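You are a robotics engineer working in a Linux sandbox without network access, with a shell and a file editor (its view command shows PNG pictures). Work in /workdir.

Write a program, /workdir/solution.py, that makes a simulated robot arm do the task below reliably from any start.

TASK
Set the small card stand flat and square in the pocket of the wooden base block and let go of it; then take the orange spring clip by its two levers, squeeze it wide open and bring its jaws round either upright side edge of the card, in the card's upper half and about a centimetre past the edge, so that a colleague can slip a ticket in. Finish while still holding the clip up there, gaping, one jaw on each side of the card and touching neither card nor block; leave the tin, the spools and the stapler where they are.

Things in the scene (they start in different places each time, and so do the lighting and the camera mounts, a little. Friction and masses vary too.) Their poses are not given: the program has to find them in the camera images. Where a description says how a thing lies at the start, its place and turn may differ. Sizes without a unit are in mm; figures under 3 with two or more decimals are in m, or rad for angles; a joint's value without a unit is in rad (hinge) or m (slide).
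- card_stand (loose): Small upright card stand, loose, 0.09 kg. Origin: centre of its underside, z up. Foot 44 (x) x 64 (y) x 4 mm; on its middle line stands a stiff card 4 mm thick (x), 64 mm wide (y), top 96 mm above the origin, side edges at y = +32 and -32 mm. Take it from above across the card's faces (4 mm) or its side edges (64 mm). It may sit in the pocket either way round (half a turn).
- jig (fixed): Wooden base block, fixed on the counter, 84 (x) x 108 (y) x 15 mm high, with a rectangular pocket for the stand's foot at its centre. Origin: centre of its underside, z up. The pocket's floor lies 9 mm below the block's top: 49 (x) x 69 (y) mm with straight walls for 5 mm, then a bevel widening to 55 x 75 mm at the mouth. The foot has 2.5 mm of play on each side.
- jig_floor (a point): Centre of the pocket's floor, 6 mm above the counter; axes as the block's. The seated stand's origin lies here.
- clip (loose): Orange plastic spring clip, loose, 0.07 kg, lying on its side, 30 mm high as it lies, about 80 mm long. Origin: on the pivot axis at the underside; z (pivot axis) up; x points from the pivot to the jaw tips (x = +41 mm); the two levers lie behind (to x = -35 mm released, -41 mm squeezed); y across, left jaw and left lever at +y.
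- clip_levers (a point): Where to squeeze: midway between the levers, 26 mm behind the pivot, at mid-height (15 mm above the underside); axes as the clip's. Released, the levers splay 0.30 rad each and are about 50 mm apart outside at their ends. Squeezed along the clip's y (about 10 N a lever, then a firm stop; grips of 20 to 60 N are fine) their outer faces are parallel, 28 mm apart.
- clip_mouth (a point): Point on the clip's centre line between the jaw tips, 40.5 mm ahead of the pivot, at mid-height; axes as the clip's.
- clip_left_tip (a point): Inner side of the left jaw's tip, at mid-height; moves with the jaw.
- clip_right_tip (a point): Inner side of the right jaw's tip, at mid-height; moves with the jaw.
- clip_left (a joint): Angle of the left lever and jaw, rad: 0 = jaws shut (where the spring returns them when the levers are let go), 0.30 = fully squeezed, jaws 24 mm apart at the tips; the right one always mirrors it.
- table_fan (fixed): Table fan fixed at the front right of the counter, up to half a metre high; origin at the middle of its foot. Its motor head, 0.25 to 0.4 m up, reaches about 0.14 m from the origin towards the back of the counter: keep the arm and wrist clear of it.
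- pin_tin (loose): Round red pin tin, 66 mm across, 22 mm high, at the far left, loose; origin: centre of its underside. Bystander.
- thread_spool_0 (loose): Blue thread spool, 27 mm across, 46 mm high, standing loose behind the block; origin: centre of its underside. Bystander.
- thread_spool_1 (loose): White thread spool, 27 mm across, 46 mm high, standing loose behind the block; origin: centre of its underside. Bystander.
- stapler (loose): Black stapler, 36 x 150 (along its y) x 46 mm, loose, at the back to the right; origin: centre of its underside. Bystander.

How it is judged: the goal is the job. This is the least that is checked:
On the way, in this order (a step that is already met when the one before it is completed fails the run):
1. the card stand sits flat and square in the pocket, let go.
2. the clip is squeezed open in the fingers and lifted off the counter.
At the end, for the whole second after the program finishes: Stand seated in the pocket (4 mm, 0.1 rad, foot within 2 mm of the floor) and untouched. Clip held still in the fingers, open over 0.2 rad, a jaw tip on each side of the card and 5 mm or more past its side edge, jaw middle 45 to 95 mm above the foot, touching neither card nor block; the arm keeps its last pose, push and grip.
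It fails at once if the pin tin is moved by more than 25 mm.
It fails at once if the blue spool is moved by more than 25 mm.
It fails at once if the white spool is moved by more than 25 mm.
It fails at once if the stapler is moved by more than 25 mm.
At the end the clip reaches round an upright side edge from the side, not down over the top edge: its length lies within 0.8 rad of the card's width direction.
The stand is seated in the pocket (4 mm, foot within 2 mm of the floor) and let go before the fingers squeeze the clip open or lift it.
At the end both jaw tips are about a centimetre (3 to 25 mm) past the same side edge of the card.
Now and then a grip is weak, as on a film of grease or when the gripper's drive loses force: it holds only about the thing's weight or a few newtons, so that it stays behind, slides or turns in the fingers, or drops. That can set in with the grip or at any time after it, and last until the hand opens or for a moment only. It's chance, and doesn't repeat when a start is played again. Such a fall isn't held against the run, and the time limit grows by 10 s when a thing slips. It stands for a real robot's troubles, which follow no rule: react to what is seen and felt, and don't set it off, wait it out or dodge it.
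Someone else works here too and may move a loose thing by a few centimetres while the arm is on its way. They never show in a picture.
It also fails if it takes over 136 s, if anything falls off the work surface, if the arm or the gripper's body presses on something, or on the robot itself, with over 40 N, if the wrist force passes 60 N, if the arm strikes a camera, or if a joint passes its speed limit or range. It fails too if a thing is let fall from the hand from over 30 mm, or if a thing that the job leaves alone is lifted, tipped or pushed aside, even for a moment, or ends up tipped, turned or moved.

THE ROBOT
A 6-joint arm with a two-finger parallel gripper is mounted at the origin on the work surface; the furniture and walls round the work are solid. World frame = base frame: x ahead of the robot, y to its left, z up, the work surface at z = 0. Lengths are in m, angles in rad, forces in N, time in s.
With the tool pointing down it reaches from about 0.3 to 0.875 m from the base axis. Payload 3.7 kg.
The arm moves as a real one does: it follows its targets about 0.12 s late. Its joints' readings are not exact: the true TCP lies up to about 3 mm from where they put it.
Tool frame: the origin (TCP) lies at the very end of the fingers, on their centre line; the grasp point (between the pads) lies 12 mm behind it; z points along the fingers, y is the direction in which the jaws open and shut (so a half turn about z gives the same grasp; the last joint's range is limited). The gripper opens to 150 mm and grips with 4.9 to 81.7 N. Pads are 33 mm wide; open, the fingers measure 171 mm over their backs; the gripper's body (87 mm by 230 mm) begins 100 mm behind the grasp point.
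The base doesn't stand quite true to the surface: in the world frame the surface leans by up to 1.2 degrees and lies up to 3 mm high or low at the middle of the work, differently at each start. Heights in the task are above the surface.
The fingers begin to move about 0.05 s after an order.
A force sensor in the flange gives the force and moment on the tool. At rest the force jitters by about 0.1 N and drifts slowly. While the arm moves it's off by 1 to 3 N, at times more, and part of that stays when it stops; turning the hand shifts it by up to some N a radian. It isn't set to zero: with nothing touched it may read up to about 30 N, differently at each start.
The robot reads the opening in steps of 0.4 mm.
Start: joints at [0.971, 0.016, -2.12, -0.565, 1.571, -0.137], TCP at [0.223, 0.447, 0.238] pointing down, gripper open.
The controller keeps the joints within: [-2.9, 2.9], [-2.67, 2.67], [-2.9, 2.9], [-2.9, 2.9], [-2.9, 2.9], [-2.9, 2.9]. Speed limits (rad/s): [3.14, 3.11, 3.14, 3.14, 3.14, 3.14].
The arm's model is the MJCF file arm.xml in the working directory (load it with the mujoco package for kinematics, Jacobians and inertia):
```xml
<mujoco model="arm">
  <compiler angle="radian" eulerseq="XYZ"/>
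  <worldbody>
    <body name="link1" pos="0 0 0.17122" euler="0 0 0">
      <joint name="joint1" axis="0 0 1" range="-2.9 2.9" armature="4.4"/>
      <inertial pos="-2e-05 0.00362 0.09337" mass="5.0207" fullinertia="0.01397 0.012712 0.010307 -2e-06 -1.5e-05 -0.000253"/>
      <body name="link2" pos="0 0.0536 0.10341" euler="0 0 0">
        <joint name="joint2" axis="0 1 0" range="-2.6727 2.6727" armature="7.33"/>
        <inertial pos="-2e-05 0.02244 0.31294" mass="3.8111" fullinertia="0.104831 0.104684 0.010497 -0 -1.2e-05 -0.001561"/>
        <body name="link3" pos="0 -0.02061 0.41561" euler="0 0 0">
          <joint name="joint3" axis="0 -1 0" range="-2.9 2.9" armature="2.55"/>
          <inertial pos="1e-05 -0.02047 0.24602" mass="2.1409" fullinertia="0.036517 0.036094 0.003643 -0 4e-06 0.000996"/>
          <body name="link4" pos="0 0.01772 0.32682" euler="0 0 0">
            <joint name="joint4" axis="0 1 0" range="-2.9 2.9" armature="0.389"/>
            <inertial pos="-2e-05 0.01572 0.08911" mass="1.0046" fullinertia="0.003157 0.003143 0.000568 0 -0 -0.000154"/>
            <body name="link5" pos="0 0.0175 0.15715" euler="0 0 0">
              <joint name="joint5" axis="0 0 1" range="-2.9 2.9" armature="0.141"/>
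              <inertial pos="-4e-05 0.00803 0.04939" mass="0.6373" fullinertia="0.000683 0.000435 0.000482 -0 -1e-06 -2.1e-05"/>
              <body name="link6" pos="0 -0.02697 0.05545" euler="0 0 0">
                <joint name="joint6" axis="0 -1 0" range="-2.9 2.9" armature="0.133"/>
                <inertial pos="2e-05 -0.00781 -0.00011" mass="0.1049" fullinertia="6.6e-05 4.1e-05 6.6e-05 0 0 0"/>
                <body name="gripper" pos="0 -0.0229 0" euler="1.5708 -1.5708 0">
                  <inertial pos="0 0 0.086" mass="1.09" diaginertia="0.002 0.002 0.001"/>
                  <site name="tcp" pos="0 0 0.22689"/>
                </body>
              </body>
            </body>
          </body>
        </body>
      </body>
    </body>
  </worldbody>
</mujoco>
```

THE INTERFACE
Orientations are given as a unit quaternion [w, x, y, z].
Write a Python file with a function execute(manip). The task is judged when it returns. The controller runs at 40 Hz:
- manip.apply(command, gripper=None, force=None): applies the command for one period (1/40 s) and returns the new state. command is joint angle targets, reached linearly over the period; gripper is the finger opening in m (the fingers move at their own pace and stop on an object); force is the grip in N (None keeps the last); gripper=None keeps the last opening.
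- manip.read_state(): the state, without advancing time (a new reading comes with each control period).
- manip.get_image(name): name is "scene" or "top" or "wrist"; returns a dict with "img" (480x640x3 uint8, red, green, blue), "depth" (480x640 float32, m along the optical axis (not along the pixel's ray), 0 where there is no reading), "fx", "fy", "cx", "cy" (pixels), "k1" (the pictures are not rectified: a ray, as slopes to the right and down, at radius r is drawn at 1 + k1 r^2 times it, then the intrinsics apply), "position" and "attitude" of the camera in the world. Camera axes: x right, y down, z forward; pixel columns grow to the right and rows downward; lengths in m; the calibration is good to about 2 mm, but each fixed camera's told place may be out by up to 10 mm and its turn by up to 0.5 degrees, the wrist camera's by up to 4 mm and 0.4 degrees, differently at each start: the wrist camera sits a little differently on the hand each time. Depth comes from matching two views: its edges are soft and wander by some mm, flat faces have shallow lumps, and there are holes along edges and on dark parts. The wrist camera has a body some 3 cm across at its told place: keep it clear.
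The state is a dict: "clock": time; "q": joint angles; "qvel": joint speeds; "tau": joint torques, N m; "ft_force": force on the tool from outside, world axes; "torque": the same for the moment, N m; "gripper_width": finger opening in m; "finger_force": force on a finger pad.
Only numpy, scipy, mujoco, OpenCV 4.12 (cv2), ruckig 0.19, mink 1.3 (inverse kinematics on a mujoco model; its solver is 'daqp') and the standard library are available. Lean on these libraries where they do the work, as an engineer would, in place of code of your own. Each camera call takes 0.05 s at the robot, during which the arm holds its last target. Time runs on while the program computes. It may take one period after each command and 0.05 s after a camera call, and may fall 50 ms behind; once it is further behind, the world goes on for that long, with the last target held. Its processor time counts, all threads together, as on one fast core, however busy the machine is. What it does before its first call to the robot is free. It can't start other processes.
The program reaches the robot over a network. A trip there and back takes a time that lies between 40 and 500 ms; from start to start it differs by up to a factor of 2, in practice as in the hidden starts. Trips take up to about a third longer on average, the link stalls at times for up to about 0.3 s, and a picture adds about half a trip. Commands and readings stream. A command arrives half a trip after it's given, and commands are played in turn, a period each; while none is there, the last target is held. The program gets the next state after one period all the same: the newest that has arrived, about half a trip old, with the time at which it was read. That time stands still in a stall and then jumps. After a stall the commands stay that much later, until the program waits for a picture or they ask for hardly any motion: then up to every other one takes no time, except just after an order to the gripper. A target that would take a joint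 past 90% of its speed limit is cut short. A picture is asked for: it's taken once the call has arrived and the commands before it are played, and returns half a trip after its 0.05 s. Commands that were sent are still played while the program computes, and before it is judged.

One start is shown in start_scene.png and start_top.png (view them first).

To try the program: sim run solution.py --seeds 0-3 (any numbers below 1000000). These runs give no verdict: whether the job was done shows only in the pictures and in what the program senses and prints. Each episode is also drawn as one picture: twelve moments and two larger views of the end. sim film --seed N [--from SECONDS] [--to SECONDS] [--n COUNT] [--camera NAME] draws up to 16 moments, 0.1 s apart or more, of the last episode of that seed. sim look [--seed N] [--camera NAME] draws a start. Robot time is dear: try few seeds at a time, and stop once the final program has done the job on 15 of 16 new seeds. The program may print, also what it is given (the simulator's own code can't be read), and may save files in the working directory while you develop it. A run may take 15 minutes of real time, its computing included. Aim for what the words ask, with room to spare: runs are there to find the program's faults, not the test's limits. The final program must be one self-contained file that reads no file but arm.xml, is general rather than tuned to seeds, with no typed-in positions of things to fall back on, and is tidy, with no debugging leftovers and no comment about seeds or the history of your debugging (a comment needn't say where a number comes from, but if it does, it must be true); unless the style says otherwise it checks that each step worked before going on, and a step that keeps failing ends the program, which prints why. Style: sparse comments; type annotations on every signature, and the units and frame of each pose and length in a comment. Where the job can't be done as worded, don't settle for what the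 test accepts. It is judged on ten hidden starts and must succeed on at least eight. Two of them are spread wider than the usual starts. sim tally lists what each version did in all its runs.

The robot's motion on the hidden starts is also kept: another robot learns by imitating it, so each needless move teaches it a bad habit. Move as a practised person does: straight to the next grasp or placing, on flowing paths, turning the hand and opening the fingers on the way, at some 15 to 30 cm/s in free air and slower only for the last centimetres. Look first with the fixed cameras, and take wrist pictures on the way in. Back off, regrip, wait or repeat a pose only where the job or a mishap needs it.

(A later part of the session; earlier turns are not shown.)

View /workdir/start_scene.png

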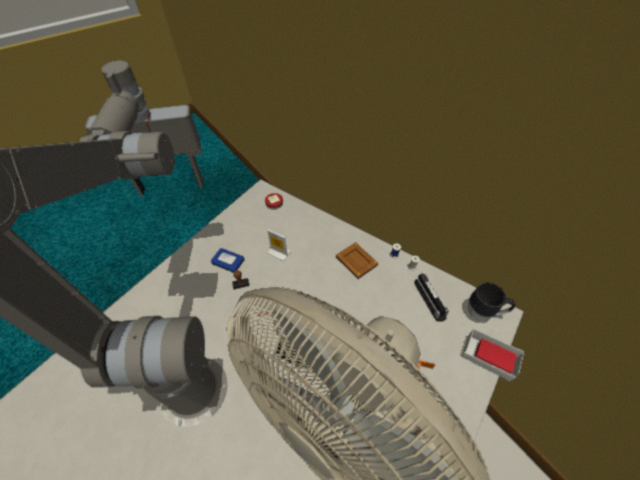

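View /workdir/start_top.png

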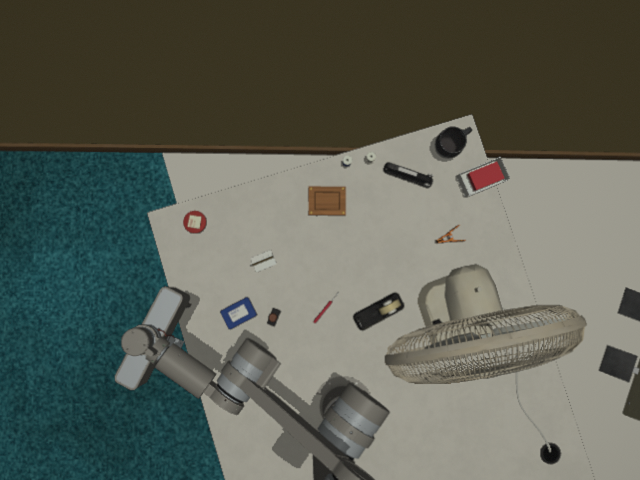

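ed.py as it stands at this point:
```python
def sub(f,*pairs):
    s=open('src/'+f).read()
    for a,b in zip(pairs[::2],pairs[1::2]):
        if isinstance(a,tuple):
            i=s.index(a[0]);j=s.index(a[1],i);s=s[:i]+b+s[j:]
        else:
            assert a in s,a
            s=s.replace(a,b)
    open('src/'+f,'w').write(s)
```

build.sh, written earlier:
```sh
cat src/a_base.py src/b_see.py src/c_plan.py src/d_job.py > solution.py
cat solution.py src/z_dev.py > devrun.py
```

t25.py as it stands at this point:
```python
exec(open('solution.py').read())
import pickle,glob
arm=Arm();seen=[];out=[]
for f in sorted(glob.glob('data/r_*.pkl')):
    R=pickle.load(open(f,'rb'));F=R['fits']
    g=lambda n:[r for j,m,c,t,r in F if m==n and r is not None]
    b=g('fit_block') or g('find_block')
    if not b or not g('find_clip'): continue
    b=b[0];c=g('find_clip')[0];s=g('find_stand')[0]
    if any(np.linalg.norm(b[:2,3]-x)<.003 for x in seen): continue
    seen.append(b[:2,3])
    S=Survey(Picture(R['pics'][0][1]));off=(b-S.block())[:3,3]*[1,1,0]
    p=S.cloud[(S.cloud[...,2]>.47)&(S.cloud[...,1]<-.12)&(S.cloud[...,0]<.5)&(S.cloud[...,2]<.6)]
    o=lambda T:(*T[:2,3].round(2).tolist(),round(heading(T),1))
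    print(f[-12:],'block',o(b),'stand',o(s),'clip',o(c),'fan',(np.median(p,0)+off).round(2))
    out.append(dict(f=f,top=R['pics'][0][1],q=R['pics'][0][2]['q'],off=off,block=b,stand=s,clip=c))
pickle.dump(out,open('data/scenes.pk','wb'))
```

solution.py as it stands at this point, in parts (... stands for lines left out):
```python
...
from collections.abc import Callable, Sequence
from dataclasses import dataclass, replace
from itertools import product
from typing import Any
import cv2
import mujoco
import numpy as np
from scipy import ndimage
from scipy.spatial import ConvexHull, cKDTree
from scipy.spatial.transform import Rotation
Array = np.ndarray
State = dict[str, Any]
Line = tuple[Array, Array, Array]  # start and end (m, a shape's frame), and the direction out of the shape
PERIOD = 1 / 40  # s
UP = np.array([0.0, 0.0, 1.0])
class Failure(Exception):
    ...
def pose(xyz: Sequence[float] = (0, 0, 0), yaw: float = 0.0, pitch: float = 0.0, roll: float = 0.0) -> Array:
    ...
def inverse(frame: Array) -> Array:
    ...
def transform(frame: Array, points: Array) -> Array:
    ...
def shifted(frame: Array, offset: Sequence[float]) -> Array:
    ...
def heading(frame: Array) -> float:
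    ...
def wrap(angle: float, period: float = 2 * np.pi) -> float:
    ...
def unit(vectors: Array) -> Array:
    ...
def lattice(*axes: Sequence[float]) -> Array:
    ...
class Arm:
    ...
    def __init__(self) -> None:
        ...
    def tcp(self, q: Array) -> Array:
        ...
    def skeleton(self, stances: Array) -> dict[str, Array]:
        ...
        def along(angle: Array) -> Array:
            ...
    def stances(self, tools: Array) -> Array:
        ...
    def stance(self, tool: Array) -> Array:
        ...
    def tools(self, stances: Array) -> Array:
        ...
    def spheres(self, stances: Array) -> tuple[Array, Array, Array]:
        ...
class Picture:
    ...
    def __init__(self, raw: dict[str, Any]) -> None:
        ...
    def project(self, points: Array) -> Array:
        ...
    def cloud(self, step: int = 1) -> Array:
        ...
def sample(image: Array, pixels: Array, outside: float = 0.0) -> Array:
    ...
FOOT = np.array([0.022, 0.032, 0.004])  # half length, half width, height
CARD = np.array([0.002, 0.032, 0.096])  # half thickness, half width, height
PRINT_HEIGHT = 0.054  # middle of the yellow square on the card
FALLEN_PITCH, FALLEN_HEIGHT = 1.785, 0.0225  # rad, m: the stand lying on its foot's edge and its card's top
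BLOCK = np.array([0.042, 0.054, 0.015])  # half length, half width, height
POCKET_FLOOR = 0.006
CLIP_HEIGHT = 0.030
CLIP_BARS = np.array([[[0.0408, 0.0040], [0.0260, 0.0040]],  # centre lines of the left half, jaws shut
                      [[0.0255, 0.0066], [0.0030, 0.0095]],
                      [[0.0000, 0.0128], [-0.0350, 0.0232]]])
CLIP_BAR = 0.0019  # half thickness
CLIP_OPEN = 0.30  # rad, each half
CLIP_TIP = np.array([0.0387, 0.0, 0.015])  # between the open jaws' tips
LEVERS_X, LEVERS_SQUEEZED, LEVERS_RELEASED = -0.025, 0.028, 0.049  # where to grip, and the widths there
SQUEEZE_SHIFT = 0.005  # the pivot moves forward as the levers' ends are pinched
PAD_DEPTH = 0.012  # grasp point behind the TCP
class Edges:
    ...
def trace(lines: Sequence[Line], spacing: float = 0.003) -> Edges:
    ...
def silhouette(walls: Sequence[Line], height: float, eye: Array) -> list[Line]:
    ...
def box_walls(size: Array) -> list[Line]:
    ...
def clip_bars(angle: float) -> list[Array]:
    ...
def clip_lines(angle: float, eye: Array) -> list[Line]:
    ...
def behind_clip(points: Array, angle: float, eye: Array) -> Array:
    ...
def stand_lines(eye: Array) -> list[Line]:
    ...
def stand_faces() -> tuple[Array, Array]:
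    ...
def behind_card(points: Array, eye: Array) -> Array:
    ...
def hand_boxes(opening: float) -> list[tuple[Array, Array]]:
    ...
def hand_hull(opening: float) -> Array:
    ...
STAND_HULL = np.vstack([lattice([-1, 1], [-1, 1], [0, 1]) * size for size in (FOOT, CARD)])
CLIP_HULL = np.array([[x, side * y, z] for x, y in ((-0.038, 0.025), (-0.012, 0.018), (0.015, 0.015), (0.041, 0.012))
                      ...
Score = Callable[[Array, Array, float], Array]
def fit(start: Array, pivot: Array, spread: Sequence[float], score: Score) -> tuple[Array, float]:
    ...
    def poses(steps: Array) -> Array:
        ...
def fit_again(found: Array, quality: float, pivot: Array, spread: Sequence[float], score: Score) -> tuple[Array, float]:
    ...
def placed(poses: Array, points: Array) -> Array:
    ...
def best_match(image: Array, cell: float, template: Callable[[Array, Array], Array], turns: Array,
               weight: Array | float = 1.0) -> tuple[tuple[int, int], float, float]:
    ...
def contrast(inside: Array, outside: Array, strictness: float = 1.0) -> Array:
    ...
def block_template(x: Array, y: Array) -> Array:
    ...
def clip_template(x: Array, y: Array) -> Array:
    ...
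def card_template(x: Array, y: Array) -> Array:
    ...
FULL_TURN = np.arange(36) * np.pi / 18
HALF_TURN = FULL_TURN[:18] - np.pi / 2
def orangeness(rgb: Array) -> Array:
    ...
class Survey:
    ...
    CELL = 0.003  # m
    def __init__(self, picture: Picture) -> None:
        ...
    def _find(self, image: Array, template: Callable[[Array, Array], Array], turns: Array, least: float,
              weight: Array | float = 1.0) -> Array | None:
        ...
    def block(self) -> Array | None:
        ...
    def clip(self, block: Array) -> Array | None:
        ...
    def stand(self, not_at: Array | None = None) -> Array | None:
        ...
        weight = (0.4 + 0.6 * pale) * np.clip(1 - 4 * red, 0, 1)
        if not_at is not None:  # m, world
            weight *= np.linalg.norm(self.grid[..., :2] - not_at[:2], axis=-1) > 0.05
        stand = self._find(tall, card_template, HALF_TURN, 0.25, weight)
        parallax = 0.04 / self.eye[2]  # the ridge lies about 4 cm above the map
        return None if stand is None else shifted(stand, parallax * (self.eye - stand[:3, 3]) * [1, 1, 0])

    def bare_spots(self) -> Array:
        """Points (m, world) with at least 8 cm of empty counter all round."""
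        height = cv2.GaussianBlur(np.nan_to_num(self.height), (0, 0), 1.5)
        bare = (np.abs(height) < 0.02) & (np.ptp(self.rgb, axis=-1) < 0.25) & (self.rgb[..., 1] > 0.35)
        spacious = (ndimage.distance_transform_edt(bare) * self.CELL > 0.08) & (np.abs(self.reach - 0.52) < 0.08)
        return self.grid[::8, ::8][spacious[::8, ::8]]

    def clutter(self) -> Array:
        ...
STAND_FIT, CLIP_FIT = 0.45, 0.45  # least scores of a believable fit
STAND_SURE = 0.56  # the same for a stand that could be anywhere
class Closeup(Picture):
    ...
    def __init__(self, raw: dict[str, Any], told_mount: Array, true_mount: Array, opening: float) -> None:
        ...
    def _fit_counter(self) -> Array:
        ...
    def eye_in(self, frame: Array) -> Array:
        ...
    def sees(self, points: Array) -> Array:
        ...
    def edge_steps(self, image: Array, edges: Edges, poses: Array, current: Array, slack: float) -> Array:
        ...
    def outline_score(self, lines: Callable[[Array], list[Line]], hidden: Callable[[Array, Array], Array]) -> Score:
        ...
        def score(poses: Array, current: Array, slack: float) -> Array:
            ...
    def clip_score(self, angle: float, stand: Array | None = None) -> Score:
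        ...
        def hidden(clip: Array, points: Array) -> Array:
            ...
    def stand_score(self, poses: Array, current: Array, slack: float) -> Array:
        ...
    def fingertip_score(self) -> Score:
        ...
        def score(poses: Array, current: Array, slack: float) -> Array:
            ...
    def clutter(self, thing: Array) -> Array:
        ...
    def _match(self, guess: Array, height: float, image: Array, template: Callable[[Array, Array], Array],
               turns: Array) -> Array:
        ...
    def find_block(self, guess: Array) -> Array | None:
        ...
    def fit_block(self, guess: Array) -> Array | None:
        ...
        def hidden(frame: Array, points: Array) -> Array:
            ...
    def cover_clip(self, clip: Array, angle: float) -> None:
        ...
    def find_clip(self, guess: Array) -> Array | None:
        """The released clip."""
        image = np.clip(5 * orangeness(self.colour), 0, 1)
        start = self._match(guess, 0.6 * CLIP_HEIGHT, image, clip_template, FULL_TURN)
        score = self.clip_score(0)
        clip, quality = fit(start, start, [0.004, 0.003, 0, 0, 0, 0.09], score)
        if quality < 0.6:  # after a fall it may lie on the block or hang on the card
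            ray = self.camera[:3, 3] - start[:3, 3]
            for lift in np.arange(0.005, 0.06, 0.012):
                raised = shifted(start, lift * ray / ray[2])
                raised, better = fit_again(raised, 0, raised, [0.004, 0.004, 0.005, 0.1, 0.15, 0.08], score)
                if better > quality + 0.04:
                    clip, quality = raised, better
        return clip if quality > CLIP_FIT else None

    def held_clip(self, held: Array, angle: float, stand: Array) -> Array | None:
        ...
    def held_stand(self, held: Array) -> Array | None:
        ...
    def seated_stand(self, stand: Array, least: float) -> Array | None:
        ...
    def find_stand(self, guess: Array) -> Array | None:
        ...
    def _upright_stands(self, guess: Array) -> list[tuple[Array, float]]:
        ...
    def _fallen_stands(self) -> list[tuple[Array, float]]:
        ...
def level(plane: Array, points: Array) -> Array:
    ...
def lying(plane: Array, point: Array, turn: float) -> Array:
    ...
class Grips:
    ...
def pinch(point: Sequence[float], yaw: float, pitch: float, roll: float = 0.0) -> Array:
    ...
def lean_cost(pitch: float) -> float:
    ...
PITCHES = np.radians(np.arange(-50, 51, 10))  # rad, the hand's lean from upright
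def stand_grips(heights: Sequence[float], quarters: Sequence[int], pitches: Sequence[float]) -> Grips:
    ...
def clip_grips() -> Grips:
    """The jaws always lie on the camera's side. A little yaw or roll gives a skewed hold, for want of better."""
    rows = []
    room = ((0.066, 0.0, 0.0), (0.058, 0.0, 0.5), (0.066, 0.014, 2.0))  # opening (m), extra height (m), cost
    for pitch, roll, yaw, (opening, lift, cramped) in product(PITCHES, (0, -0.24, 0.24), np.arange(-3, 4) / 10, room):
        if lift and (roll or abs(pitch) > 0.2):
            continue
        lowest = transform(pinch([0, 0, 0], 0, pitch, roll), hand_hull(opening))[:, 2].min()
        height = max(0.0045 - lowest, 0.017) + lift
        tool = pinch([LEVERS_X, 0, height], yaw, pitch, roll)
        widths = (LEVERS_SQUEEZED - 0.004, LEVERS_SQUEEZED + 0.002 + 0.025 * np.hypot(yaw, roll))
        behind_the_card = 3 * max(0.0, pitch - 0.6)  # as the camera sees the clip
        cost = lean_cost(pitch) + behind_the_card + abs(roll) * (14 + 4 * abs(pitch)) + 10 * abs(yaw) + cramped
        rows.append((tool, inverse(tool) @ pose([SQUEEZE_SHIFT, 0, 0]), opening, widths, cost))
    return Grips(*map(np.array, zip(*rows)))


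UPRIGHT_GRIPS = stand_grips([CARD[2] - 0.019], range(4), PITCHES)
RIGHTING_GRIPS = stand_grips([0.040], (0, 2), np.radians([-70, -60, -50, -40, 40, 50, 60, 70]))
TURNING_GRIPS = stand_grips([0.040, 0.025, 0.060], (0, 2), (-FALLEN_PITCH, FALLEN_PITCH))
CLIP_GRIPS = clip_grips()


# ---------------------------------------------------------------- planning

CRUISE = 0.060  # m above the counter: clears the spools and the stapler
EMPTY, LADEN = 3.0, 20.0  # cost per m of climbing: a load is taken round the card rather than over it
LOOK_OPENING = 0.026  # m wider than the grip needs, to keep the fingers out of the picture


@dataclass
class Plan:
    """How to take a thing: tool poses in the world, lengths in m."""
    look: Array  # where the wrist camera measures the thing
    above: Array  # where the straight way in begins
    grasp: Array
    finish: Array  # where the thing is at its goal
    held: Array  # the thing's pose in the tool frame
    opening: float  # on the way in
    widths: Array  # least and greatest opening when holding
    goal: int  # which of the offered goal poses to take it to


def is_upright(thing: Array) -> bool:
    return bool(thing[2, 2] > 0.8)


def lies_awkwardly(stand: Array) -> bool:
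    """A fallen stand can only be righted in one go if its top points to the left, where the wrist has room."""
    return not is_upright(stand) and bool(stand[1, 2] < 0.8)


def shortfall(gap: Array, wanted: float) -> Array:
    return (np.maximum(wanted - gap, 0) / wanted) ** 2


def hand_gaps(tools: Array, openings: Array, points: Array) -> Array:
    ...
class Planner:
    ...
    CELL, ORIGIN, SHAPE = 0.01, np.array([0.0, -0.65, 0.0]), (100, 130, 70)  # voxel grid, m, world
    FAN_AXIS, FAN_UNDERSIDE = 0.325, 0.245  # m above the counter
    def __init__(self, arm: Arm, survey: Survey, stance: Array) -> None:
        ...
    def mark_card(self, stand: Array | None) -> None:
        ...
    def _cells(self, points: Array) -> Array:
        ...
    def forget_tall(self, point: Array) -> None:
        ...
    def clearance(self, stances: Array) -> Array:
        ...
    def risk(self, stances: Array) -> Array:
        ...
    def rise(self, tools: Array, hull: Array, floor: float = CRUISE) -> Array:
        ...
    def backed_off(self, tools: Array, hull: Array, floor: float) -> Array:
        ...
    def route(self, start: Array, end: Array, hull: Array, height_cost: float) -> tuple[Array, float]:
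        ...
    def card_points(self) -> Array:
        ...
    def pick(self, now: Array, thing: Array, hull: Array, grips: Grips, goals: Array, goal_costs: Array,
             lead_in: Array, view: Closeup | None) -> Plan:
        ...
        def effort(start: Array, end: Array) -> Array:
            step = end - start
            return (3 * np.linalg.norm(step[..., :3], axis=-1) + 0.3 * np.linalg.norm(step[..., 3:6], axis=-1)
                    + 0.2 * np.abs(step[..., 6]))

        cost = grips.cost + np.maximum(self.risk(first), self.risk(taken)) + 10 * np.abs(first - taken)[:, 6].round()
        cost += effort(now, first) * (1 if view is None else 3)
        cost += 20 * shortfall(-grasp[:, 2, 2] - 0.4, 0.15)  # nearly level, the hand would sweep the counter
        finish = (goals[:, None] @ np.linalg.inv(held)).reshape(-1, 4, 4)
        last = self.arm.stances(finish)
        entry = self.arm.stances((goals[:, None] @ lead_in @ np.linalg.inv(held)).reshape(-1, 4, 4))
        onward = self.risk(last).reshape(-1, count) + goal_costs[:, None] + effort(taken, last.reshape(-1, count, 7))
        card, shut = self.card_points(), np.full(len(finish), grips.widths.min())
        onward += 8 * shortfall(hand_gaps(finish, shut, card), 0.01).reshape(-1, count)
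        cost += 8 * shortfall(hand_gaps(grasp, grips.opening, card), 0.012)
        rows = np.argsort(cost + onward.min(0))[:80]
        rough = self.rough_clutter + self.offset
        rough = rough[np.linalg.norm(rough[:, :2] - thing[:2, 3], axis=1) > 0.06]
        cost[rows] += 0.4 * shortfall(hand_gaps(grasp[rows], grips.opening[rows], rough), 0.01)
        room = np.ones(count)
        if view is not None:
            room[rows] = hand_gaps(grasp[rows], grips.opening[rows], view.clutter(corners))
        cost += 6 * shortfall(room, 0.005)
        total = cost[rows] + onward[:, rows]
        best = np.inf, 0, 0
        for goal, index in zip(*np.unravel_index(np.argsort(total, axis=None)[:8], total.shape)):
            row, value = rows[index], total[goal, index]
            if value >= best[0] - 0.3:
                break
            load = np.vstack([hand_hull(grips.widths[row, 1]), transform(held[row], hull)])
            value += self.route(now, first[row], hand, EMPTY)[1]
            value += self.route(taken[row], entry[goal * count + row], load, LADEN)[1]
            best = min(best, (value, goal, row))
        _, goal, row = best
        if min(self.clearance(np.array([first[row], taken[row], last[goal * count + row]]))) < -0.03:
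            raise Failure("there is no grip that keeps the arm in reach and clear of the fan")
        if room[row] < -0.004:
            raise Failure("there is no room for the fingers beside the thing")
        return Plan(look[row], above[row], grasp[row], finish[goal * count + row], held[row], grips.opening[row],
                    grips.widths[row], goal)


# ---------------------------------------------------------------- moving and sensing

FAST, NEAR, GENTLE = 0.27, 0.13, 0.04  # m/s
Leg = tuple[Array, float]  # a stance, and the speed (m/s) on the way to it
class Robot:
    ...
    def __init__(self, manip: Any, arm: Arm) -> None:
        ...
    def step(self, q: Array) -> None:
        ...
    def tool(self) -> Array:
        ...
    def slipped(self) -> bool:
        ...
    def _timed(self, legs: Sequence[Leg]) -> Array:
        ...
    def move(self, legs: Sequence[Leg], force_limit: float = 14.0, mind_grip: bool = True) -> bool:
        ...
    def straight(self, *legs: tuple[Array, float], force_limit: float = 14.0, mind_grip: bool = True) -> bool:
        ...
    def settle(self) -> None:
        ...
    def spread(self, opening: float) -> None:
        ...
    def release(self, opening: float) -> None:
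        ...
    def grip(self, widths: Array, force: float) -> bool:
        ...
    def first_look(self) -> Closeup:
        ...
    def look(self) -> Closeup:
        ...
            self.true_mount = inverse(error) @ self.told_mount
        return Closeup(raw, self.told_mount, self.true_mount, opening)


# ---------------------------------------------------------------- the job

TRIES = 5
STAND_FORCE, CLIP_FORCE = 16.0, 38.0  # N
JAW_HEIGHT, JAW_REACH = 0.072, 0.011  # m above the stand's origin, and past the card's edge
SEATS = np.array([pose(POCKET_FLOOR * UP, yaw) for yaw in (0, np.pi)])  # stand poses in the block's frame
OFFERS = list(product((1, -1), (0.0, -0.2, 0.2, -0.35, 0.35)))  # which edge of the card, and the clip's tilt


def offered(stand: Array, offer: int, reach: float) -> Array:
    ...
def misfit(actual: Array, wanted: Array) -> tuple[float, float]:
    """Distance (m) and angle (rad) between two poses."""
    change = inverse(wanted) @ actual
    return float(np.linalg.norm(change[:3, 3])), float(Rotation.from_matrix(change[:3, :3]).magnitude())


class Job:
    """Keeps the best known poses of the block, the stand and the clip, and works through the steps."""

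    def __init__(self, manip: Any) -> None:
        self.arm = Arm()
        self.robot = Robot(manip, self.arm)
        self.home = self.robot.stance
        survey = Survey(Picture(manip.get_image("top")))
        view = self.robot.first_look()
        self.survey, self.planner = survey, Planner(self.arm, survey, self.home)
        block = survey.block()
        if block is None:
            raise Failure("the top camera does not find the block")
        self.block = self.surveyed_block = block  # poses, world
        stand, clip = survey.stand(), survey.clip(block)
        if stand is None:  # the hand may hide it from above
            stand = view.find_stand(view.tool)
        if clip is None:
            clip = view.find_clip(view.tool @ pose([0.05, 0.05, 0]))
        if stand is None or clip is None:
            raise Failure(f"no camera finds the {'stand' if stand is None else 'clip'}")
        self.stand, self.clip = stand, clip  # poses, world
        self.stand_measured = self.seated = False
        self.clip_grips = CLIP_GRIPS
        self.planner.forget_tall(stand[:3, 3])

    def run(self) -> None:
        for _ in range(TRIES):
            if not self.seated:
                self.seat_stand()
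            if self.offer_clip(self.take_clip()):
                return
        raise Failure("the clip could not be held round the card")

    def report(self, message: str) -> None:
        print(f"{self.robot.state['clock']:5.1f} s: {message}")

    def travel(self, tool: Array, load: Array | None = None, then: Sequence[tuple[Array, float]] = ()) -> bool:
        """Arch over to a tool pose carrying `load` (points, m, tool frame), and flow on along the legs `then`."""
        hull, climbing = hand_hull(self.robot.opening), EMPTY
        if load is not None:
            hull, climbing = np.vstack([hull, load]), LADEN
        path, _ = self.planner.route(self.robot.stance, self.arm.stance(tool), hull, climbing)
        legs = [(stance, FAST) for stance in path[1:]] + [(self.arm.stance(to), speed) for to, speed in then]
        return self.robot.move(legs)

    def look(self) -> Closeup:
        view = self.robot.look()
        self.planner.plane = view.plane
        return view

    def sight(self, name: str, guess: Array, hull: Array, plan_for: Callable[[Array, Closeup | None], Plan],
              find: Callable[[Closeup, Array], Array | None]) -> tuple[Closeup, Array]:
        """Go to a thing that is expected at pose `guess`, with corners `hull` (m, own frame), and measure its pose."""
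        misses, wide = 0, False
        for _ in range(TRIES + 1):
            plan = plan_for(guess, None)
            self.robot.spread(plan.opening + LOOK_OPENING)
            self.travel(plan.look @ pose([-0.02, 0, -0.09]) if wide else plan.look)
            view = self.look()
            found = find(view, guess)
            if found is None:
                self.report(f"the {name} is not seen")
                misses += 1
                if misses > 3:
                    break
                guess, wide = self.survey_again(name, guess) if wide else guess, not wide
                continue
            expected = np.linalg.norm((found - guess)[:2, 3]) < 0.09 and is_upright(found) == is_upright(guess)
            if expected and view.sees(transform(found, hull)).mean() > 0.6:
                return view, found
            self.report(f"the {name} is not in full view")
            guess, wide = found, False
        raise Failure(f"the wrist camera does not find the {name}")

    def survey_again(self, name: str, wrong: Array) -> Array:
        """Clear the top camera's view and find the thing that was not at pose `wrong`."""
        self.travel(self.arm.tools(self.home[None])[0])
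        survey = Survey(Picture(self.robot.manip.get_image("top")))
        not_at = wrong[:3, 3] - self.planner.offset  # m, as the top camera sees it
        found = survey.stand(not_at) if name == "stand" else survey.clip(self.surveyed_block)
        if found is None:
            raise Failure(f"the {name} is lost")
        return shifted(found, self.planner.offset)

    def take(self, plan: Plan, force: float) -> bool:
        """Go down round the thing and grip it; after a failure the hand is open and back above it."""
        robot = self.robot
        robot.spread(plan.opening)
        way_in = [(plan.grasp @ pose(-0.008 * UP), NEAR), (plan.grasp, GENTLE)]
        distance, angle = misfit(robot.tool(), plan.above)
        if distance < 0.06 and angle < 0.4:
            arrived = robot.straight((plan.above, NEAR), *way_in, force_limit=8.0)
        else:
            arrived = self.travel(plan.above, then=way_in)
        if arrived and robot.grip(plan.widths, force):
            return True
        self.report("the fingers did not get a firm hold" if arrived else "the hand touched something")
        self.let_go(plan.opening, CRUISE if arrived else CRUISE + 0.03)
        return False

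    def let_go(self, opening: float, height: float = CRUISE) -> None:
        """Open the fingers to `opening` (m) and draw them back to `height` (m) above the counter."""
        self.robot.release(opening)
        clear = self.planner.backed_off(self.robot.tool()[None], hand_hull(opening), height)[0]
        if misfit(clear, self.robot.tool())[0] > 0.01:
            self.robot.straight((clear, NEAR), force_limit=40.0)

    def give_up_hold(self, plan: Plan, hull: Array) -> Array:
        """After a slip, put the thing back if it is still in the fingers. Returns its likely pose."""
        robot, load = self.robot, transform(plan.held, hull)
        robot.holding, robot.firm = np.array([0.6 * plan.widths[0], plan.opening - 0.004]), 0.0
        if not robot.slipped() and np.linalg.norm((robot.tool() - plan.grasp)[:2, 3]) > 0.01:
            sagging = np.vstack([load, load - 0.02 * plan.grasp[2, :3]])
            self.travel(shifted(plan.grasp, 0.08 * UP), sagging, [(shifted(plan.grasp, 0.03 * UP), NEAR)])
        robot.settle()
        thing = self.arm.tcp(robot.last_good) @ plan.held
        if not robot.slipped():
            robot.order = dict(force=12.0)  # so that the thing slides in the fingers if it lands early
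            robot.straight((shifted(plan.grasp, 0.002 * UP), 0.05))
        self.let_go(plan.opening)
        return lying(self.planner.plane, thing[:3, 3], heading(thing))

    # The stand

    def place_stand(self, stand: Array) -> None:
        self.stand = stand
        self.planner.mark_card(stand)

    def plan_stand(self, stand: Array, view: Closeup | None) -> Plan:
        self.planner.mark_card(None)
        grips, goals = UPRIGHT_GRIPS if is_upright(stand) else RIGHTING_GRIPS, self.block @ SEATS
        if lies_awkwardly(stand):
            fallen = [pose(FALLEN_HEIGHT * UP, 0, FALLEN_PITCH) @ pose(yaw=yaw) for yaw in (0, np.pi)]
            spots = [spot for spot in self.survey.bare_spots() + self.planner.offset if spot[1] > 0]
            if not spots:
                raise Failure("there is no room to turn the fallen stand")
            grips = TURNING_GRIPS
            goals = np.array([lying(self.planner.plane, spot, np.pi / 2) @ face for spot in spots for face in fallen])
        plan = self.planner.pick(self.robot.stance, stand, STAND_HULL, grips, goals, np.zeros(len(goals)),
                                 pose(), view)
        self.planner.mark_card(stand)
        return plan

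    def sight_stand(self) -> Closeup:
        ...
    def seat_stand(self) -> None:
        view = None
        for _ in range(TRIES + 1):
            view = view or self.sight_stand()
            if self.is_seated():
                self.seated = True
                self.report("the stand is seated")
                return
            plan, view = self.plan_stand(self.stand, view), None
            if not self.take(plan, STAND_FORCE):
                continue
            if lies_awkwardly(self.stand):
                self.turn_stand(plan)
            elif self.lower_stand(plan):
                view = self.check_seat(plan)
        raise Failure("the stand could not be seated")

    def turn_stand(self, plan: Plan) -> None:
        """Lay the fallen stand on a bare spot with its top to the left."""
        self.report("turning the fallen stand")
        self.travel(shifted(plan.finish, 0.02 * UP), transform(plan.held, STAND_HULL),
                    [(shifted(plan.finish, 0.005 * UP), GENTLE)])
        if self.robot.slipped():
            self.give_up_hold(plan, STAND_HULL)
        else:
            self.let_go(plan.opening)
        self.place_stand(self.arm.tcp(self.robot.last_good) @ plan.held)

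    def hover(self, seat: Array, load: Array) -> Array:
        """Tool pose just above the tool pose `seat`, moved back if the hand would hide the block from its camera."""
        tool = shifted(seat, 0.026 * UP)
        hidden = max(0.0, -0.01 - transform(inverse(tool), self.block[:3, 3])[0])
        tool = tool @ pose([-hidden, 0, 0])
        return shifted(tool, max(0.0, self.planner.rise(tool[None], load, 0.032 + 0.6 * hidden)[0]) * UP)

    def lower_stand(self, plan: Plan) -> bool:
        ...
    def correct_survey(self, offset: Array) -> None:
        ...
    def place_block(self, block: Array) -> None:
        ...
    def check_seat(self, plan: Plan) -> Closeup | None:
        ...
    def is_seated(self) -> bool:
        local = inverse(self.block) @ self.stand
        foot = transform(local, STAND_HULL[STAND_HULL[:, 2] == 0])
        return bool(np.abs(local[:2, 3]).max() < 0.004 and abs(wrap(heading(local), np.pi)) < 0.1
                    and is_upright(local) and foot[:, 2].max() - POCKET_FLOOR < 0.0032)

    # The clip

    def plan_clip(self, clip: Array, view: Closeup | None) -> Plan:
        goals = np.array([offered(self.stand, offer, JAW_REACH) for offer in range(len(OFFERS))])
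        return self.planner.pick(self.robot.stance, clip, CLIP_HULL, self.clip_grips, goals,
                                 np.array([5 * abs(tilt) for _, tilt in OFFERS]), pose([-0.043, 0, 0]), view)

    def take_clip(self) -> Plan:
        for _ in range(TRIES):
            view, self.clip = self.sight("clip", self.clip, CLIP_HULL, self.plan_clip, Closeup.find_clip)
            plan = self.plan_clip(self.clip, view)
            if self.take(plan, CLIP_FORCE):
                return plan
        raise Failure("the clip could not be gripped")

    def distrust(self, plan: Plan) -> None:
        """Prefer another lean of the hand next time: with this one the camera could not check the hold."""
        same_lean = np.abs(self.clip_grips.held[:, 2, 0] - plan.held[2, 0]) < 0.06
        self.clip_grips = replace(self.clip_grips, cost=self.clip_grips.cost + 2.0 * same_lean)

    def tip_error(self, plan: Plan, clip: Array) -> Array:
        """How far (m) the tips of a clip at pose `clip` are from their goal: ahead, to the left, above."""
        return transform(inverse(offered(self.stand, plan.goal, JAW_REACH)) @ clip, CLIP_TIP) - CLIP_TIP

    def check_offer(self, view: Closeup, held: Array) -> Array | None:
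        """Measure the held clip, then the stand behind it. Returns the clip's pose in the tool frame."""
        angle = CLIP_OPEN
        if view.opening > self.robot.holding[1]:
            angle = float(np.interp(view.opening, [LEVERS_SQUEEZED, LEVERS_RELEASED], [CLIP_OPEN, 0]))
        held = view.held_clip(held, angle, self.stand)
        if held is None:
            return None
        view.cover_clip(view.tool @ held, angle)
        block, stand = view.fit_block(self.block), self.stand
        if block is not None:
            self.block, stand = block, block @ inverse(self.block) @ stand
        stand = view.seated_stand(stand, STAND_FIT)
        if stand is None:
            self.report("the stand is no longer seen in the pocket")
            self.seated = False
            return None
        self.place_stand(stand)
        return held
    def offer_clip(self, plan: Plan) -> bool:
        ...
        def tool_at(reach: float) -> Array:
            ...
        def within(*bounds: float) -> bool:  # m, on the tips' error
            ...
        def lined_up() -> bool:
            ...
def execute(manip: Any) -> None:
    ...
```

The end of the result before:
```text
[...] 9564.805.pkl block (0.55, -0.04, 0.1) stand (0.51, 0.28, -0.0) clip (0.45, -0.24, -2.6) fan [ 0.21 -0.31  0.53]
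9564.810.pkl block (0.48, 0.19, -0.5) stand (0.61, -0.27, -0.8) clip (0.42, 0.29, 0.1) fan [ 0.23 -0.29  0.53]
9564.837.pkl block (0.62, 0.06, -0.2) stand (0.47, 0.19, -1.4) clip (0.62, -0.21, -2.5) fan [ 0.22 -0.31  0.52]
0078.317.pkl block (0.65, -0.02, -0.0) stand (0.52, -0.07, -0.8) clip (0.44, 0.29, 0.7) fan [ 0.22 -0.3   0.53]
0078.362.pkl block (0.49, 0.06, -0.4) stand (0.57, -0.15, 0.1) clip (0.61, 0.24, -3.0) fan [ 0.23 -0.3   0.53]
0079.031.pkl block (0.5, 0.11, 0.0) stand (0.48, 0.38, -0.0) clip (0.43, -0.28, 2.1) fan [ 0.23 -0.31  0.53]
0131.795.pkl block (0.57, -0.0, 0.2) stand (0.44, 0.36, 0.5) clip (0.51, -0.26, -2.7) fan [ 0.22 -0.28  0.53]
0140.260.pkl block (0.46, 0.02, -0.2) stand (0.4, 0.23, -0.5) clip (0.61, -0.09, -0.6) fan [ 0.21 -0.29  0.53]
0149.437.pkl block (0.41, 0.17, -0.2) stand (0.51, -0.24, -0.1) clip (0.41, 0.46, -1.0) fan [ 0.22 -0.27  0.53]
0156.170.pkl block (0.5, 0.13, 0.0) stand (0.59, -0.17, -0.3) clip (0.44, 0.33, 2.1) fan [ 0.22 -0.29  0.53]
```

```bash
cd /workdir && cat > t26.py <<'EOF'
exec(open('solution.py').read())
import pickle
D=pickle.load(open('data/scenes.pk','rb'));arm=Arm();Ps=[]
for d in D[::4]:
    home=arm.stance(arm.tcp(d['q']));P=Planner(arm,Survey(Picture(d['top'])),home);P.offset=d['off'];Ps.append(P)
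for name,G in(('clip',CLIP_GRIPS),('stand',UPRIGHT_GRIPS)):
  print(name,'share of headings with best clearance < 10 mm / <0; rows y, columns x=.38..66')
  for y in(-.1,-.15,-.2,-.24,-.28,-.32,-.36):
    row=[]
    for x in(.38,.42,.46,.5,.54,.58,.62,.66):
        c=np.array([P.clearance(arm.stances(pose([x,y,0],h)@G.tool)).max() for P in Ps for h in np.arange(12)*np.pi/6+.1])
        row.append(f"{(c<.01).mean():.2f}/{(c<0).mean():.2f}")
    print(y,*row)
EOF
python t26.py
```

```text
clip share of headings with best clearance < 10 mm / <0; rows y, columns x=.38..66
-0.1 0.00/0.00 0.00/0.00 0.00/0.00 0.00/0.00 0.00/0.00 0.00/0.00 0.00/0.00 0.00/0.00
-0.15 0.17/0.08 0.00/0.00 0.00/0.00 0.00/0.00 0.00/0.00 0.00/0.00 0.00/0.00 0.00/0.00
-0.2 0.30/0.17 0.02/0.00 0.00/0.00 0.00/0.00 0.00/0.00 0.00/0.00 0.00/0.00 0.00/0.00
-0.24 0.33/0.17 0.12/0.01 0.03/0.00 0.00/0.00 0.00/0.00 0.00/0.00 0.00/0.00 0.00/0.00
-0.28 0.57/0.26 0.23/0.05 0.11/0.04 0.05/0.00 0.00/0.00 0.00/0.00 0.00/0.00 0.00/0.00
-0.32 0.74/0.61 0.61/0.27 0.26/0.09 0.14/0.02 0.06/0.00 0.02/0.00 0.00/0.00 0.00/0.00
-0.36 0.98/0.84 0.77/0.49 0.49/0.24 0.18/0.07 0.18/0.02 0.04/0.00 0.01/0.00 0.03/0.00
stand share of headings with best clearance < 10 mm / <0; rows y, columns x=.38..66
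-0.1 0.00/0.00 0.00/0.00 0.00/0.00 0.00/0.00 0.00/0.00 0.00/0.00 0.00/0.00 0.00/0.00
-0.15 0.17/0.00 0.00/0.00 0.00/0.00 0.00/0.00 0.00/0.00 0.00/0.00 0.00/0.00 0.00/0.00
-0.2 0.33/0.08 0.00/0.00 0.00/0.00 0.00/0.00 0.00/0.00 0.00/0.00 0.00/0.00 0.00/0.00
-0.24 0.29/0.04 0.00/0.00 0.00/0.00 0.00/0.00 0.00/0.00 0.00/0.00 0.00/0.00 0.00/0.00
-0.28 0.46/0.29 0.04/0.00 0.00/0.00 0.00/0.00 0.00/0.00 0.00/0.00 0.00/0.00 0.00/0.00
-0.32 1.00/0.79 0.50/0.25 0.17/0.00 0.00/0.00 0.00/0.00 0.00/0.00 0.00/0.00 0.00/0.00
-0.36 1.00/0.79 0.71/0.54 0.62/0.33 0.00/0.00 0.00/0.00 0.00/0.00 0.00/0.00 0.00/0.00
```

```bash
cd /workdir && cat > e35.py <<'EOF'
from ed import sub
sub('b_see.py',
'''    def bare_spots(self) -> Array:
        """Points (m, world) with at least 8 cm of empty counter all round."""''',
'''    def bare_spots(self, radius: float) -> Array:
        """Points (m, world) with at least `radius` (m) of empty counter all round."""''',
"self.CELL > 0.08) & (np.abs(self.reach - 0.52) < 0.08)","self.CELL > radius) & (np.abs(self.reach - 0.53) < 0.09)",
'''        if quality < 0.6:  # after a fall it may lie on the block or hang on the card
''','''        if quality < 0.6:  # seen from the side, it hardly matches the template
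            start = lying(self.plane, guess[:3, 3], heading(guess))
            other, better = fit_again(start, 0, start, [0.006, 0.006, 0, 0, 0, 0.12], score)
            if better > quality:
                clip, quality = other, better
        if quality < 0.6:  # after a fall it may lie on the block or hang on the card
''',
'''            ray = self.camera[:3, 3] - start[:3, 3]
            for lift in np.arange(0.005, 0.06, 0.012):
                raised = shifted(start, lift * ray / ray[2])''','''            ray = self.camera[:3, 3] - match[:3, 3]
            for lift in np.arange(0.005, 0.06, 0.012):
                raised = shifted(match, lift * ray / ray[2])''',
'''        start = self._match(guess, 0.6 * CLIP_HEIGHT, image, clip_template, FULL_TURN)''','''        match = self._match(guess, 0.6 * CLIP_HEIGHT, image, clip_template, FULL_TURN)''',
"clip, quality = fit(start, start, [0.004, 0.003, 0, 0, 0, 0.09], score)","clip, quality = fit(match, match, [0.004, 0.003, 0, 0, 0, 0.09], score)",
)
sub('c_plan.py',
'''UPRIGHT_GRIPS =''','''def shut_clip_grips() -> Grips:
    """Grips that leave the clip shut: across its jaws, or lengthwise from the jaw tips to one lever's end."""
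    rows = []
    places = [(0.031, 0.0, 0.0, 0.012)]  # x, y (m, clip frame), yaw (rad) and width (m)
    places += [(0.003, side * 0.0096, np.pi / 2 - side * 0.34, 0.081) for side in (1, -1)]
    for (x, y, yaw, width), turn, pitch in product(places, (0, np.pi), PITCHES):
        tool = pinch([x, y, 0.018], yaw + turn, pitch)
        rows.append((tool, inverse(tool), width + 0.020, (width - 0.006, width + 0.006), lean_cost(pitch)))
    return Grips(*map(np.array, zip(*rows)))


UPRIGHT_GRIPS =''',
"CLIP_GRIPS = clip_grips()\n","CLIP_GRIPS, SHUT_CLIP_GRIPS = clip_grips(), shut_clip_grips()\n",
'''to take it to

''','''to take it to
    gap: float  # least distance from the arm to the fan, the wall or its base
    room: float  # least distance from the open hand to the thing's neighbours
    interim: bool = False  # the thing is only laid where it can be taken better

    def spare(self) -> float:
        """How far (m) the plan is from being tight; negative if it is."""
        return min(self.gap - 0.008, self.room)

    def vetted(self) -> "Plan":
        if self.gap < -0.012:  # the fan is modelled a little too large
            raise Failure("there is no grip that keeps the arm in reach and clear of the fan")
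        if self.room < -0.004:
            raise Failure("there is no room for the fingers beside the thing")
        return self

''',
("        if min(self.clearance(np.array([first[row]","        return Plan("),
"        gap = self.clearance(np.array([first[row], taken[row], last[goal * count + row]])).min()\n",
"grips.widths[row], goal)","grips.widths[row], goal, gap, room[row])",
)
sub('d_job.py',
"self.survey.bare_spots() +","self.survey.bare_spots(0.08) +",
'''        self.planner.mark_card(stand)
        return plan
''','''        self.planner.mark_card(stand)
        return replace(plan, interim=lies_awkwardly(stand)).vetted()
''',
'''            if lies_awkwardly(self.stand):
                self.turn_stand(plan)
''','''            if plan.interim:
                self.report("turning the fallen stand so that its top points to the left")
                self.place_stand(self.lay_aside(plan, STAND_HULL))
''',
("    def turn_stand(","    def hover("),"",
'''    # The stand
''','''    def lay_aside(self, plan: Plan, hull: Array) -> Array:
        """Lay the gripped thing down at the plan's goal. Returns its likely pose."""
        self.travel(shifted(plan.finish, 0.02 * UP), transform(plan.held, hull),
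                    [(shifted(plan.finish, 0.005 * UP), GENTLE)])
        if self.robot.slipped():
            self.give_up_hold(plan, hull)
        else:
            self.robot.settle()
            self.let_go(plan.opening)
        return self.arm.tcp(self.robot.last_good) @ plan.held

    # The stand
''',
("    def plan_clip(","    def distrust("),'''    def plan_clip(self, clip: Array, view: Closeup | None) -> Plan:
        """Take the clip by its levers, or first move it into the open if there is no room for that."""
        goals = np.array([offered(self.stand, offer, JAW_REACH) for offer in range(len(OFFERS))])
        plan = self.planner.pick(self.robot.stance, clip, CLIP_HULL, self.clip_grips, goals,
                                 np.array([5 * abs(tilt) for _, tilt in OFFERS]), pose([-0.043, 0, 0]), view)
        if plan.spare() < 0 and len(goals := self.open_places(clip)):
            aside = self.planner.pick(self.robot.stance, clip, CLIP_HULL, SHUT_CLIP_GRIPS, goals,
                                      np.zeros(len(goals)), pose(), view)
            if aside.spare() > plan.spare() + 0.003:
                plan = replace(aside, interim=True)
        return plan.vetted()

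    def open_places(self, clip: Array) -> Array:
        """Poses on bare counter, near the pose `clip`, where the clip could be taken from straight above."""
        spots = self.survey.bare_spots(0.055) + self.planner.offset
        places = np.array([lying(self.planner.plane, spot, heading(clip) + turn)
                           for spot in spots for turn in np.linspace(-1.5, 1.5, 7)]).reshape(-1, 4, 4)
        if len(places):
            stances = self.arm.stances(places @ CLIP_GRIPS.tool[CLIP_GRIPS.cost.argmin()])
            places = places[(self.planner.clearance(stances) > 0.03) & (np.abs(stances[:, 6]) < 2.5)]
        return places[np.argsort(np.linalg.norm((places - clip)[:, :2, 3], axis=1))[:40]]

    def take_clip(self) -> Plan:
        for _ in range(TRIES):
            view, self.clip = self.sight("clip", self.clip, CLIP_HULL, self.plan_clip, Closeup.find_clip)
            plan = self.plan_clip(self.clip, view)
            if not self.take(plan, LIGHT_FORCE if plan.interim else CLIP_FORCE):
                continue
            if not plan.interim:
                return plan
            self.report("moving the clip to where its levers can be reached")
            clip = self.lay_aside(plan, CLIP_HULL)
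            self.clip = lying(self.planner.plane, clip[:3, 3], heading(clip))
        raise Failure("the clip could not be gripped")

''',
"STAND_FORCE","LIGHT_FORCE",
)
EOF
python e35.py && sh build.sh && awk 'length>120{print FILENAME":"FNR": "length}' solution.py; cat > t27.py <<'EOF'
exec(open('solution.py').read())
import pickle,time
D=pickle.load(open('data/scenes.pk','rb'));arm=Arm()
def f3(T): return np.round(T[:3,3]*1e3).tolist(),np.round(Rotation.from_matrix(T[:3,:3]).as_euler('ZYX'),2).tolist()
rng=np.random.default_rng(0)
for i,d in enumerate(D):
    J=Job.__new__(Job);J.arm=arm;home=arm.stance(arm.tcp(d['q']));J.survey=Survey(Picture(d['top']));J.planner=P=Planner(arm,J.survey,home);P.offset=d['off']
    P.forget_tall(d['stand'][:3,3]-d['off'])
    J.block=d['block'];J.place_stand(d['block']@SEATS[0]);J.clip_grips=CLIP_GRIPS
    class R: stance=arm.stance(pose(d['block'][:3,3]+[0,0,.12],0,0,np.pi))
    J.robot=R
    clips=[d['clip']] if '0079.031' in d['f'] else []
    clips+=[pose([rng.uniform(.41,.47),rng.uniform(-.33,-.25),0],rng.uniform(-3.14,3.14)) for _ in range(2)]
    for c in clips:
        t=time.time()
        try:
            p=J.plan_clip(c,None);print(i,len(J.survey.bare_spots(.055)),f3(c),p.interim,round(p.gap*1e3),f3(inverse(c)@p.grasp@pose(roll=np.pi))[1],f3(p.finish@p.held) if p.interim else '',round(time.time()-t,2))
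        except Failure as e: print(i,len(J.survey.bare_spots(.055)),f3(c),e)
EOF
python t27.py
```

```text
0 154 ([448.0, -308.0, 0.0], [-2.88, 0.0, 0.0]) False 9 [0.0, -0.7, -0.0]  2.4
0 154 ([411.0, -265.0, 0.0], [2.59, 0.0, 0.0]) True 29 [-1.91, 0.87, 0.0] ([555.0, -73.0, 0.0], [2.09, 0.0, 0.0]) 2.16
1 126 ([446.0, -272.0, 0.0], [0.27, 0.0, 0.0]) False 18 [0.0, 0.87, -0.0]  0.59
1 126 ([466.0, -265.0, 0.0], [-3.12, 0.0, 0.0]) False 29 [-0.0, -0.7, -0.0]  1.45
2 120 ([461.0, -327.0, 0.0], [1.44, 0.0, 0.0]) False 18 [-0.3, 0.87, -0.0]  2.61
2 120 ([421.0, -261.0, 0.0], [0.26, 0.0, 0.0]) False 20 [0.3, 0.7, -0.0]  0.67
3 163 ([428.0, -296.0, 0.0], [-2.96, 0.0, 0.0]) False 24 [-0.0, -0.87, -0.0]  1.53
3 163 ([417.0, -276.0, 0.0], [0.92, 0.0, 0.0]) False 15 [-0.2, 0.87, -0.0]  0.64
4 154 ([447.0, -299.0, 0.0], [3.12, 0.0, 0.0]) False 21 [-0.0, -0.7, -0.0]  1.42
4 154 ([469.0, -275.0, 0.0], [0.94, 0.0, 0.0]) False 20 [-0.0, 0.7, -0.0]  0.58
5 125 ([451.0, -299.0, 0.0], [-2.29, 0.0, 0.0]) False 36 [-0.0, -0.87, -0.0]  1.78
5 125 ([453.0, -288.0, 0.0], [-1.19, 0.0, 0.0]) True 18 [1.23, 0.87, 0.0] ([562.0, -62.0, 0.0], [-1.69, 0.0, 0.0]) 1.67
6 114 ([439.0, -259.0, 0.0], [2.73, 0.0, 0.0]) True 44 [-1.91, 0.87, 0.0] ([546.0, -53.0, 0.0], [2.23, 0.0, 0.0]) 1.52
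6 114 ([431.0, -284.0, 0.0], [-1.12, 0.0, 0.0]) True 31 [1.23, 0.87, -0.0] ([570.0, -53.0, 0.0], [-0.62, 0.0, 0.0]) 3.01
7 139 ([446.0, -303.0, 0.0], [-0.68, 0.0, 0.0]) False 15 [0.3, 0.87, -0.0]  0.51
7 139 ([463.0, -312.0, 0.0], [0.77, 0.0, 0.0]) True 22 [-0.0, 0.7, -0.0] ([580.0, -120.0, 0.0], [0.77, 0.0, 0.0]) 0.8
8 139 ([415.0, -263.0, 0.0], [1.8, 0.0, 0.0]) True 32 [-1.23, 0.87, -0.0] ([563.0, -91.0, 0.0], [1.8, 0.0, 0.0]) 4.23
8 139 ([424.0, -260.0, 0.0], [-2.77, 0.0, 0.0]) False 40 [-0.0, -0.87, -0.0]  0.97
9 153 ([430.0, -318.0, 0.0], [-0.31, 0.0, 0.0]) True 19 [1.23, 0.87, -0.0] ([599.0, -122.0, 0.0], [-0.31, 0.0, 0.0]) 1.11
9 153 ([458.0, -312.0, 0.0], [-2.81, 0.0, 0.0]) False 28 [0.1, -0.87, -0.0]  1.26
10 128 ([434.0, -314.0, 0.0], [-2.57, 0.0, 0.0]) False 18 [-0.0, -0.87, -0.0]  1.09
10 128 ([445.0, -306.0, 0.0], [1.08, 0.0, 0.0]) False 14 [-0.2, 0.87, -0.0]  0.45
11 125 ([422.0, -255.0, 0.0], [-0.85, 0.0, 0.0]) False 9 [0.3, 0.87, -0.0]  0.45
11 125 ([416.0, -280.0, 0.0], [2.68, 0.0, 0.0]) True 24 [-1.91, 0.87, -0.0] ([558.0, -81.0, 0.0], [2.18, 0.0, 0.0]) 1.31
12 157 ([436.0, -254.0, 0.0], [-0.0, 0.0, 0.0]) False 15 [-0.0, 0.87, -0.0]  0.45
12 157 ([436.0, -280.0, 0.0], [3.11, 0.0, 0.0]) False 12 [-0.0, -0.7, -0.0]  1.14
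13 138 ([467.0, -293.0, 0.0], [1.62, 0.0, 0.0]) False 14 [-0.1, 0.67, 0.31]  1.63
13 138 ([440.0, -288.0, 0.0], [1.79, 0.0, 0.0]) True 21 [1.91, -0.87, -0.0] ([563.0, -106.0, 0.0], [1.79, 0.0, 0.0]) 3.5
14 150 ([435.0, -271.0, 0.0], [1.33, 0.0, 0.0]) False 11 [-0.3, 0.87, -0.0]  0.47
14 150 ([466.0, -321.0, 0.0], [1.44, 0.0, 0.0]) False 18 [-0.3, 0.87, -0.0]  2.14
15 134 ([466.0, -253.0, 0.0], [-3.05, 0.0, 0.0]) False 35 [-0.0, -0.7, -0.0]  0.86
15 134 ([462.0, -252.0, 0.0], [2.87, 0.0, 0.0]) False 30 [0.2, -0.7, -0.0]  1.46
16 100 ([419.0, -252.0, 0.0], [2.45, 0.0, 0.0]) True 28 [-1.91, 0.87, 0.0] ([424.0, 155.0, 0.0], [2.45, 0.0, 0.0]) 1.04
16 100 ([459.0, -292.0, 0.0], [-1.68, 0.0, 0.0]) False 23 [-0.3, -0.87, -0.0]  2.07
17 120 ([458.0, -256.0, 0.0], [-1.47, 0.0, 0.0]) False 25 [-0.0, -0.87, -0.0]  2.07
17 120 ([442.0, -295.0, 0.0], [2.71, 0.0, 0.0]) False 20 [0.3, -0.7, -0.0]  0.85
18 160 ([412.0, -271.0, 0.0], [0.72, 0.0, 0.0]) False 18 [0.0, 0.87, -0.0]  0.57
18 160 ([412.0, -272.0, 0.0], [-3.04, 0.0, 0.0]) False 35 [-0.0, -0.87, -0.0]  1.48
19 123 ([455.0, -289.0, 0.0], [2.69, 0.0, 0.0]) False 16 [0.3, -0.7, -0.0]  0.85
19 123 ([414.0, -263.0, 0.0], [-2.72, 0.0, 0.0]) False 32 [-0.0, -0.87, -0.0]  0.99
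20 117 ([431.0, -296.0, 0.0], [2.93, 0.0, 0.0]) False 15 [0.3, -0.87, -0.0]  1.32
20 117 ([444.0, -309.0, 0.0], [-1.62, 0.0, 0.0]) False 24 [-0.02, -0.84, -0.36]  2.68
21 160 ([463.0, -312.0, 0.0], [-2.36, 0.0, 0.0]) False 21 [-0.0, -0.7, -0.0]  1.36
21 160 ([427.0, -283.0, 0.0], [0.34, 0.0, 0.0]) False 15 [0.3, 0.87, -0.0]  0.44
22 124 ([459.0, -285.0, 0.0], [-1.33, 0.0, 0.0]) True 29 [1.23, 0.7, -0.0] ([564.0, -163.0, -0.0], [-1.83, 0.0, 0.0]) 2.45
22 124 ([435.0, -265.0, 0.0], [0.79, 0.0, 0.0]) False 34 [-0.0, 0.87, -0.0]  0.44
23 153 ([468.0, -300.0, 0.0], [0.33, 0.0, 0.0]) False 22 [-0.1, 0.87, -0.0]  0.44
23 153 ([446.0, -262.0, 0.0], [-2.23, 0.0, 0.0]) False 29 [0.0, -0.7, -0.0]  1.0
24 133 ([432.0, -283.0, 3.0], [2.12, -0.01, 0.01]) True 21 [-1.23, 0.7, -0.0] ([575.0, -138.0, 0.0], [2.12, 0.0, 0.0]) 1.17
24 133 ([434.0, -257.0, 0.0], [-2.87, 0.0, 0.0]) False 20 [-0.0, -0.7, -0.0]  1.38
24 133 ([459.0, -297.0, 0.0], [2.07, 0.0, 0.0]) True 26 [-1.23, 0.7, -0.0] ([551.0, -114.0, 0.0], [2.07, 0.0, 0.0]) 0.98
25 126 ([411.0, -301.0, 0.0], [-2.65, 0.0, 0.0]) False 14 [0.0, -0.87, -0.0]  1.73
25 126 ([449.0, -308.0, 0.0], [1.27, 0.0, 0.0]) False 14 [-0.3, 0.87, -0.0]  0.55
26 151 ([467.0, -320.0, 0.0], [2.29, 0.0, 0.0]) True 37 [-1.23, 0.87, -0.0] ([562.0, -15.0, 0.0], [2.29, 0.0, 0.0]) 2.55
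26 151 ([414.0, -300.0, 0.0], [-0.44, 0.0, 0.0]) True 24 [1.23, 0.87, 0.0] ([562.0, -15.0, 0.0], [-0.44, 0.0, 0.0]) 1.18
27 110 ([439.0, -252.0, 0.0], [1.73, 0.0, 0.0]) True 22 [-1.23, 0.87, -0.0] ([541.0, -51.0, -0.0], [2.23, 0.0, 0.0]) 4.13
27 110 ([429.0, -308.0, 0.0], [2.28, 0.0, 0.0]) True -4 [1.91, -0.87, -0.0] ([541.0, -27.0, 0.0], [2.28, 0.0, 0.0]) 2.36
28 119 ([463.0, -289.0, 0.0], [-0.98, 0.0, 0.0]) True 24 [-1.23, -0.7, -0.0] ([559.0, -67.0, -0.0], [-0.98, 0.0, 0.0]) 0.87
28 119 ([470.0, -305.0, 0.0], [-1.99, 0.0, 0.0]) False 27 [-0.0, -0.7, -0.0]  1.26
```

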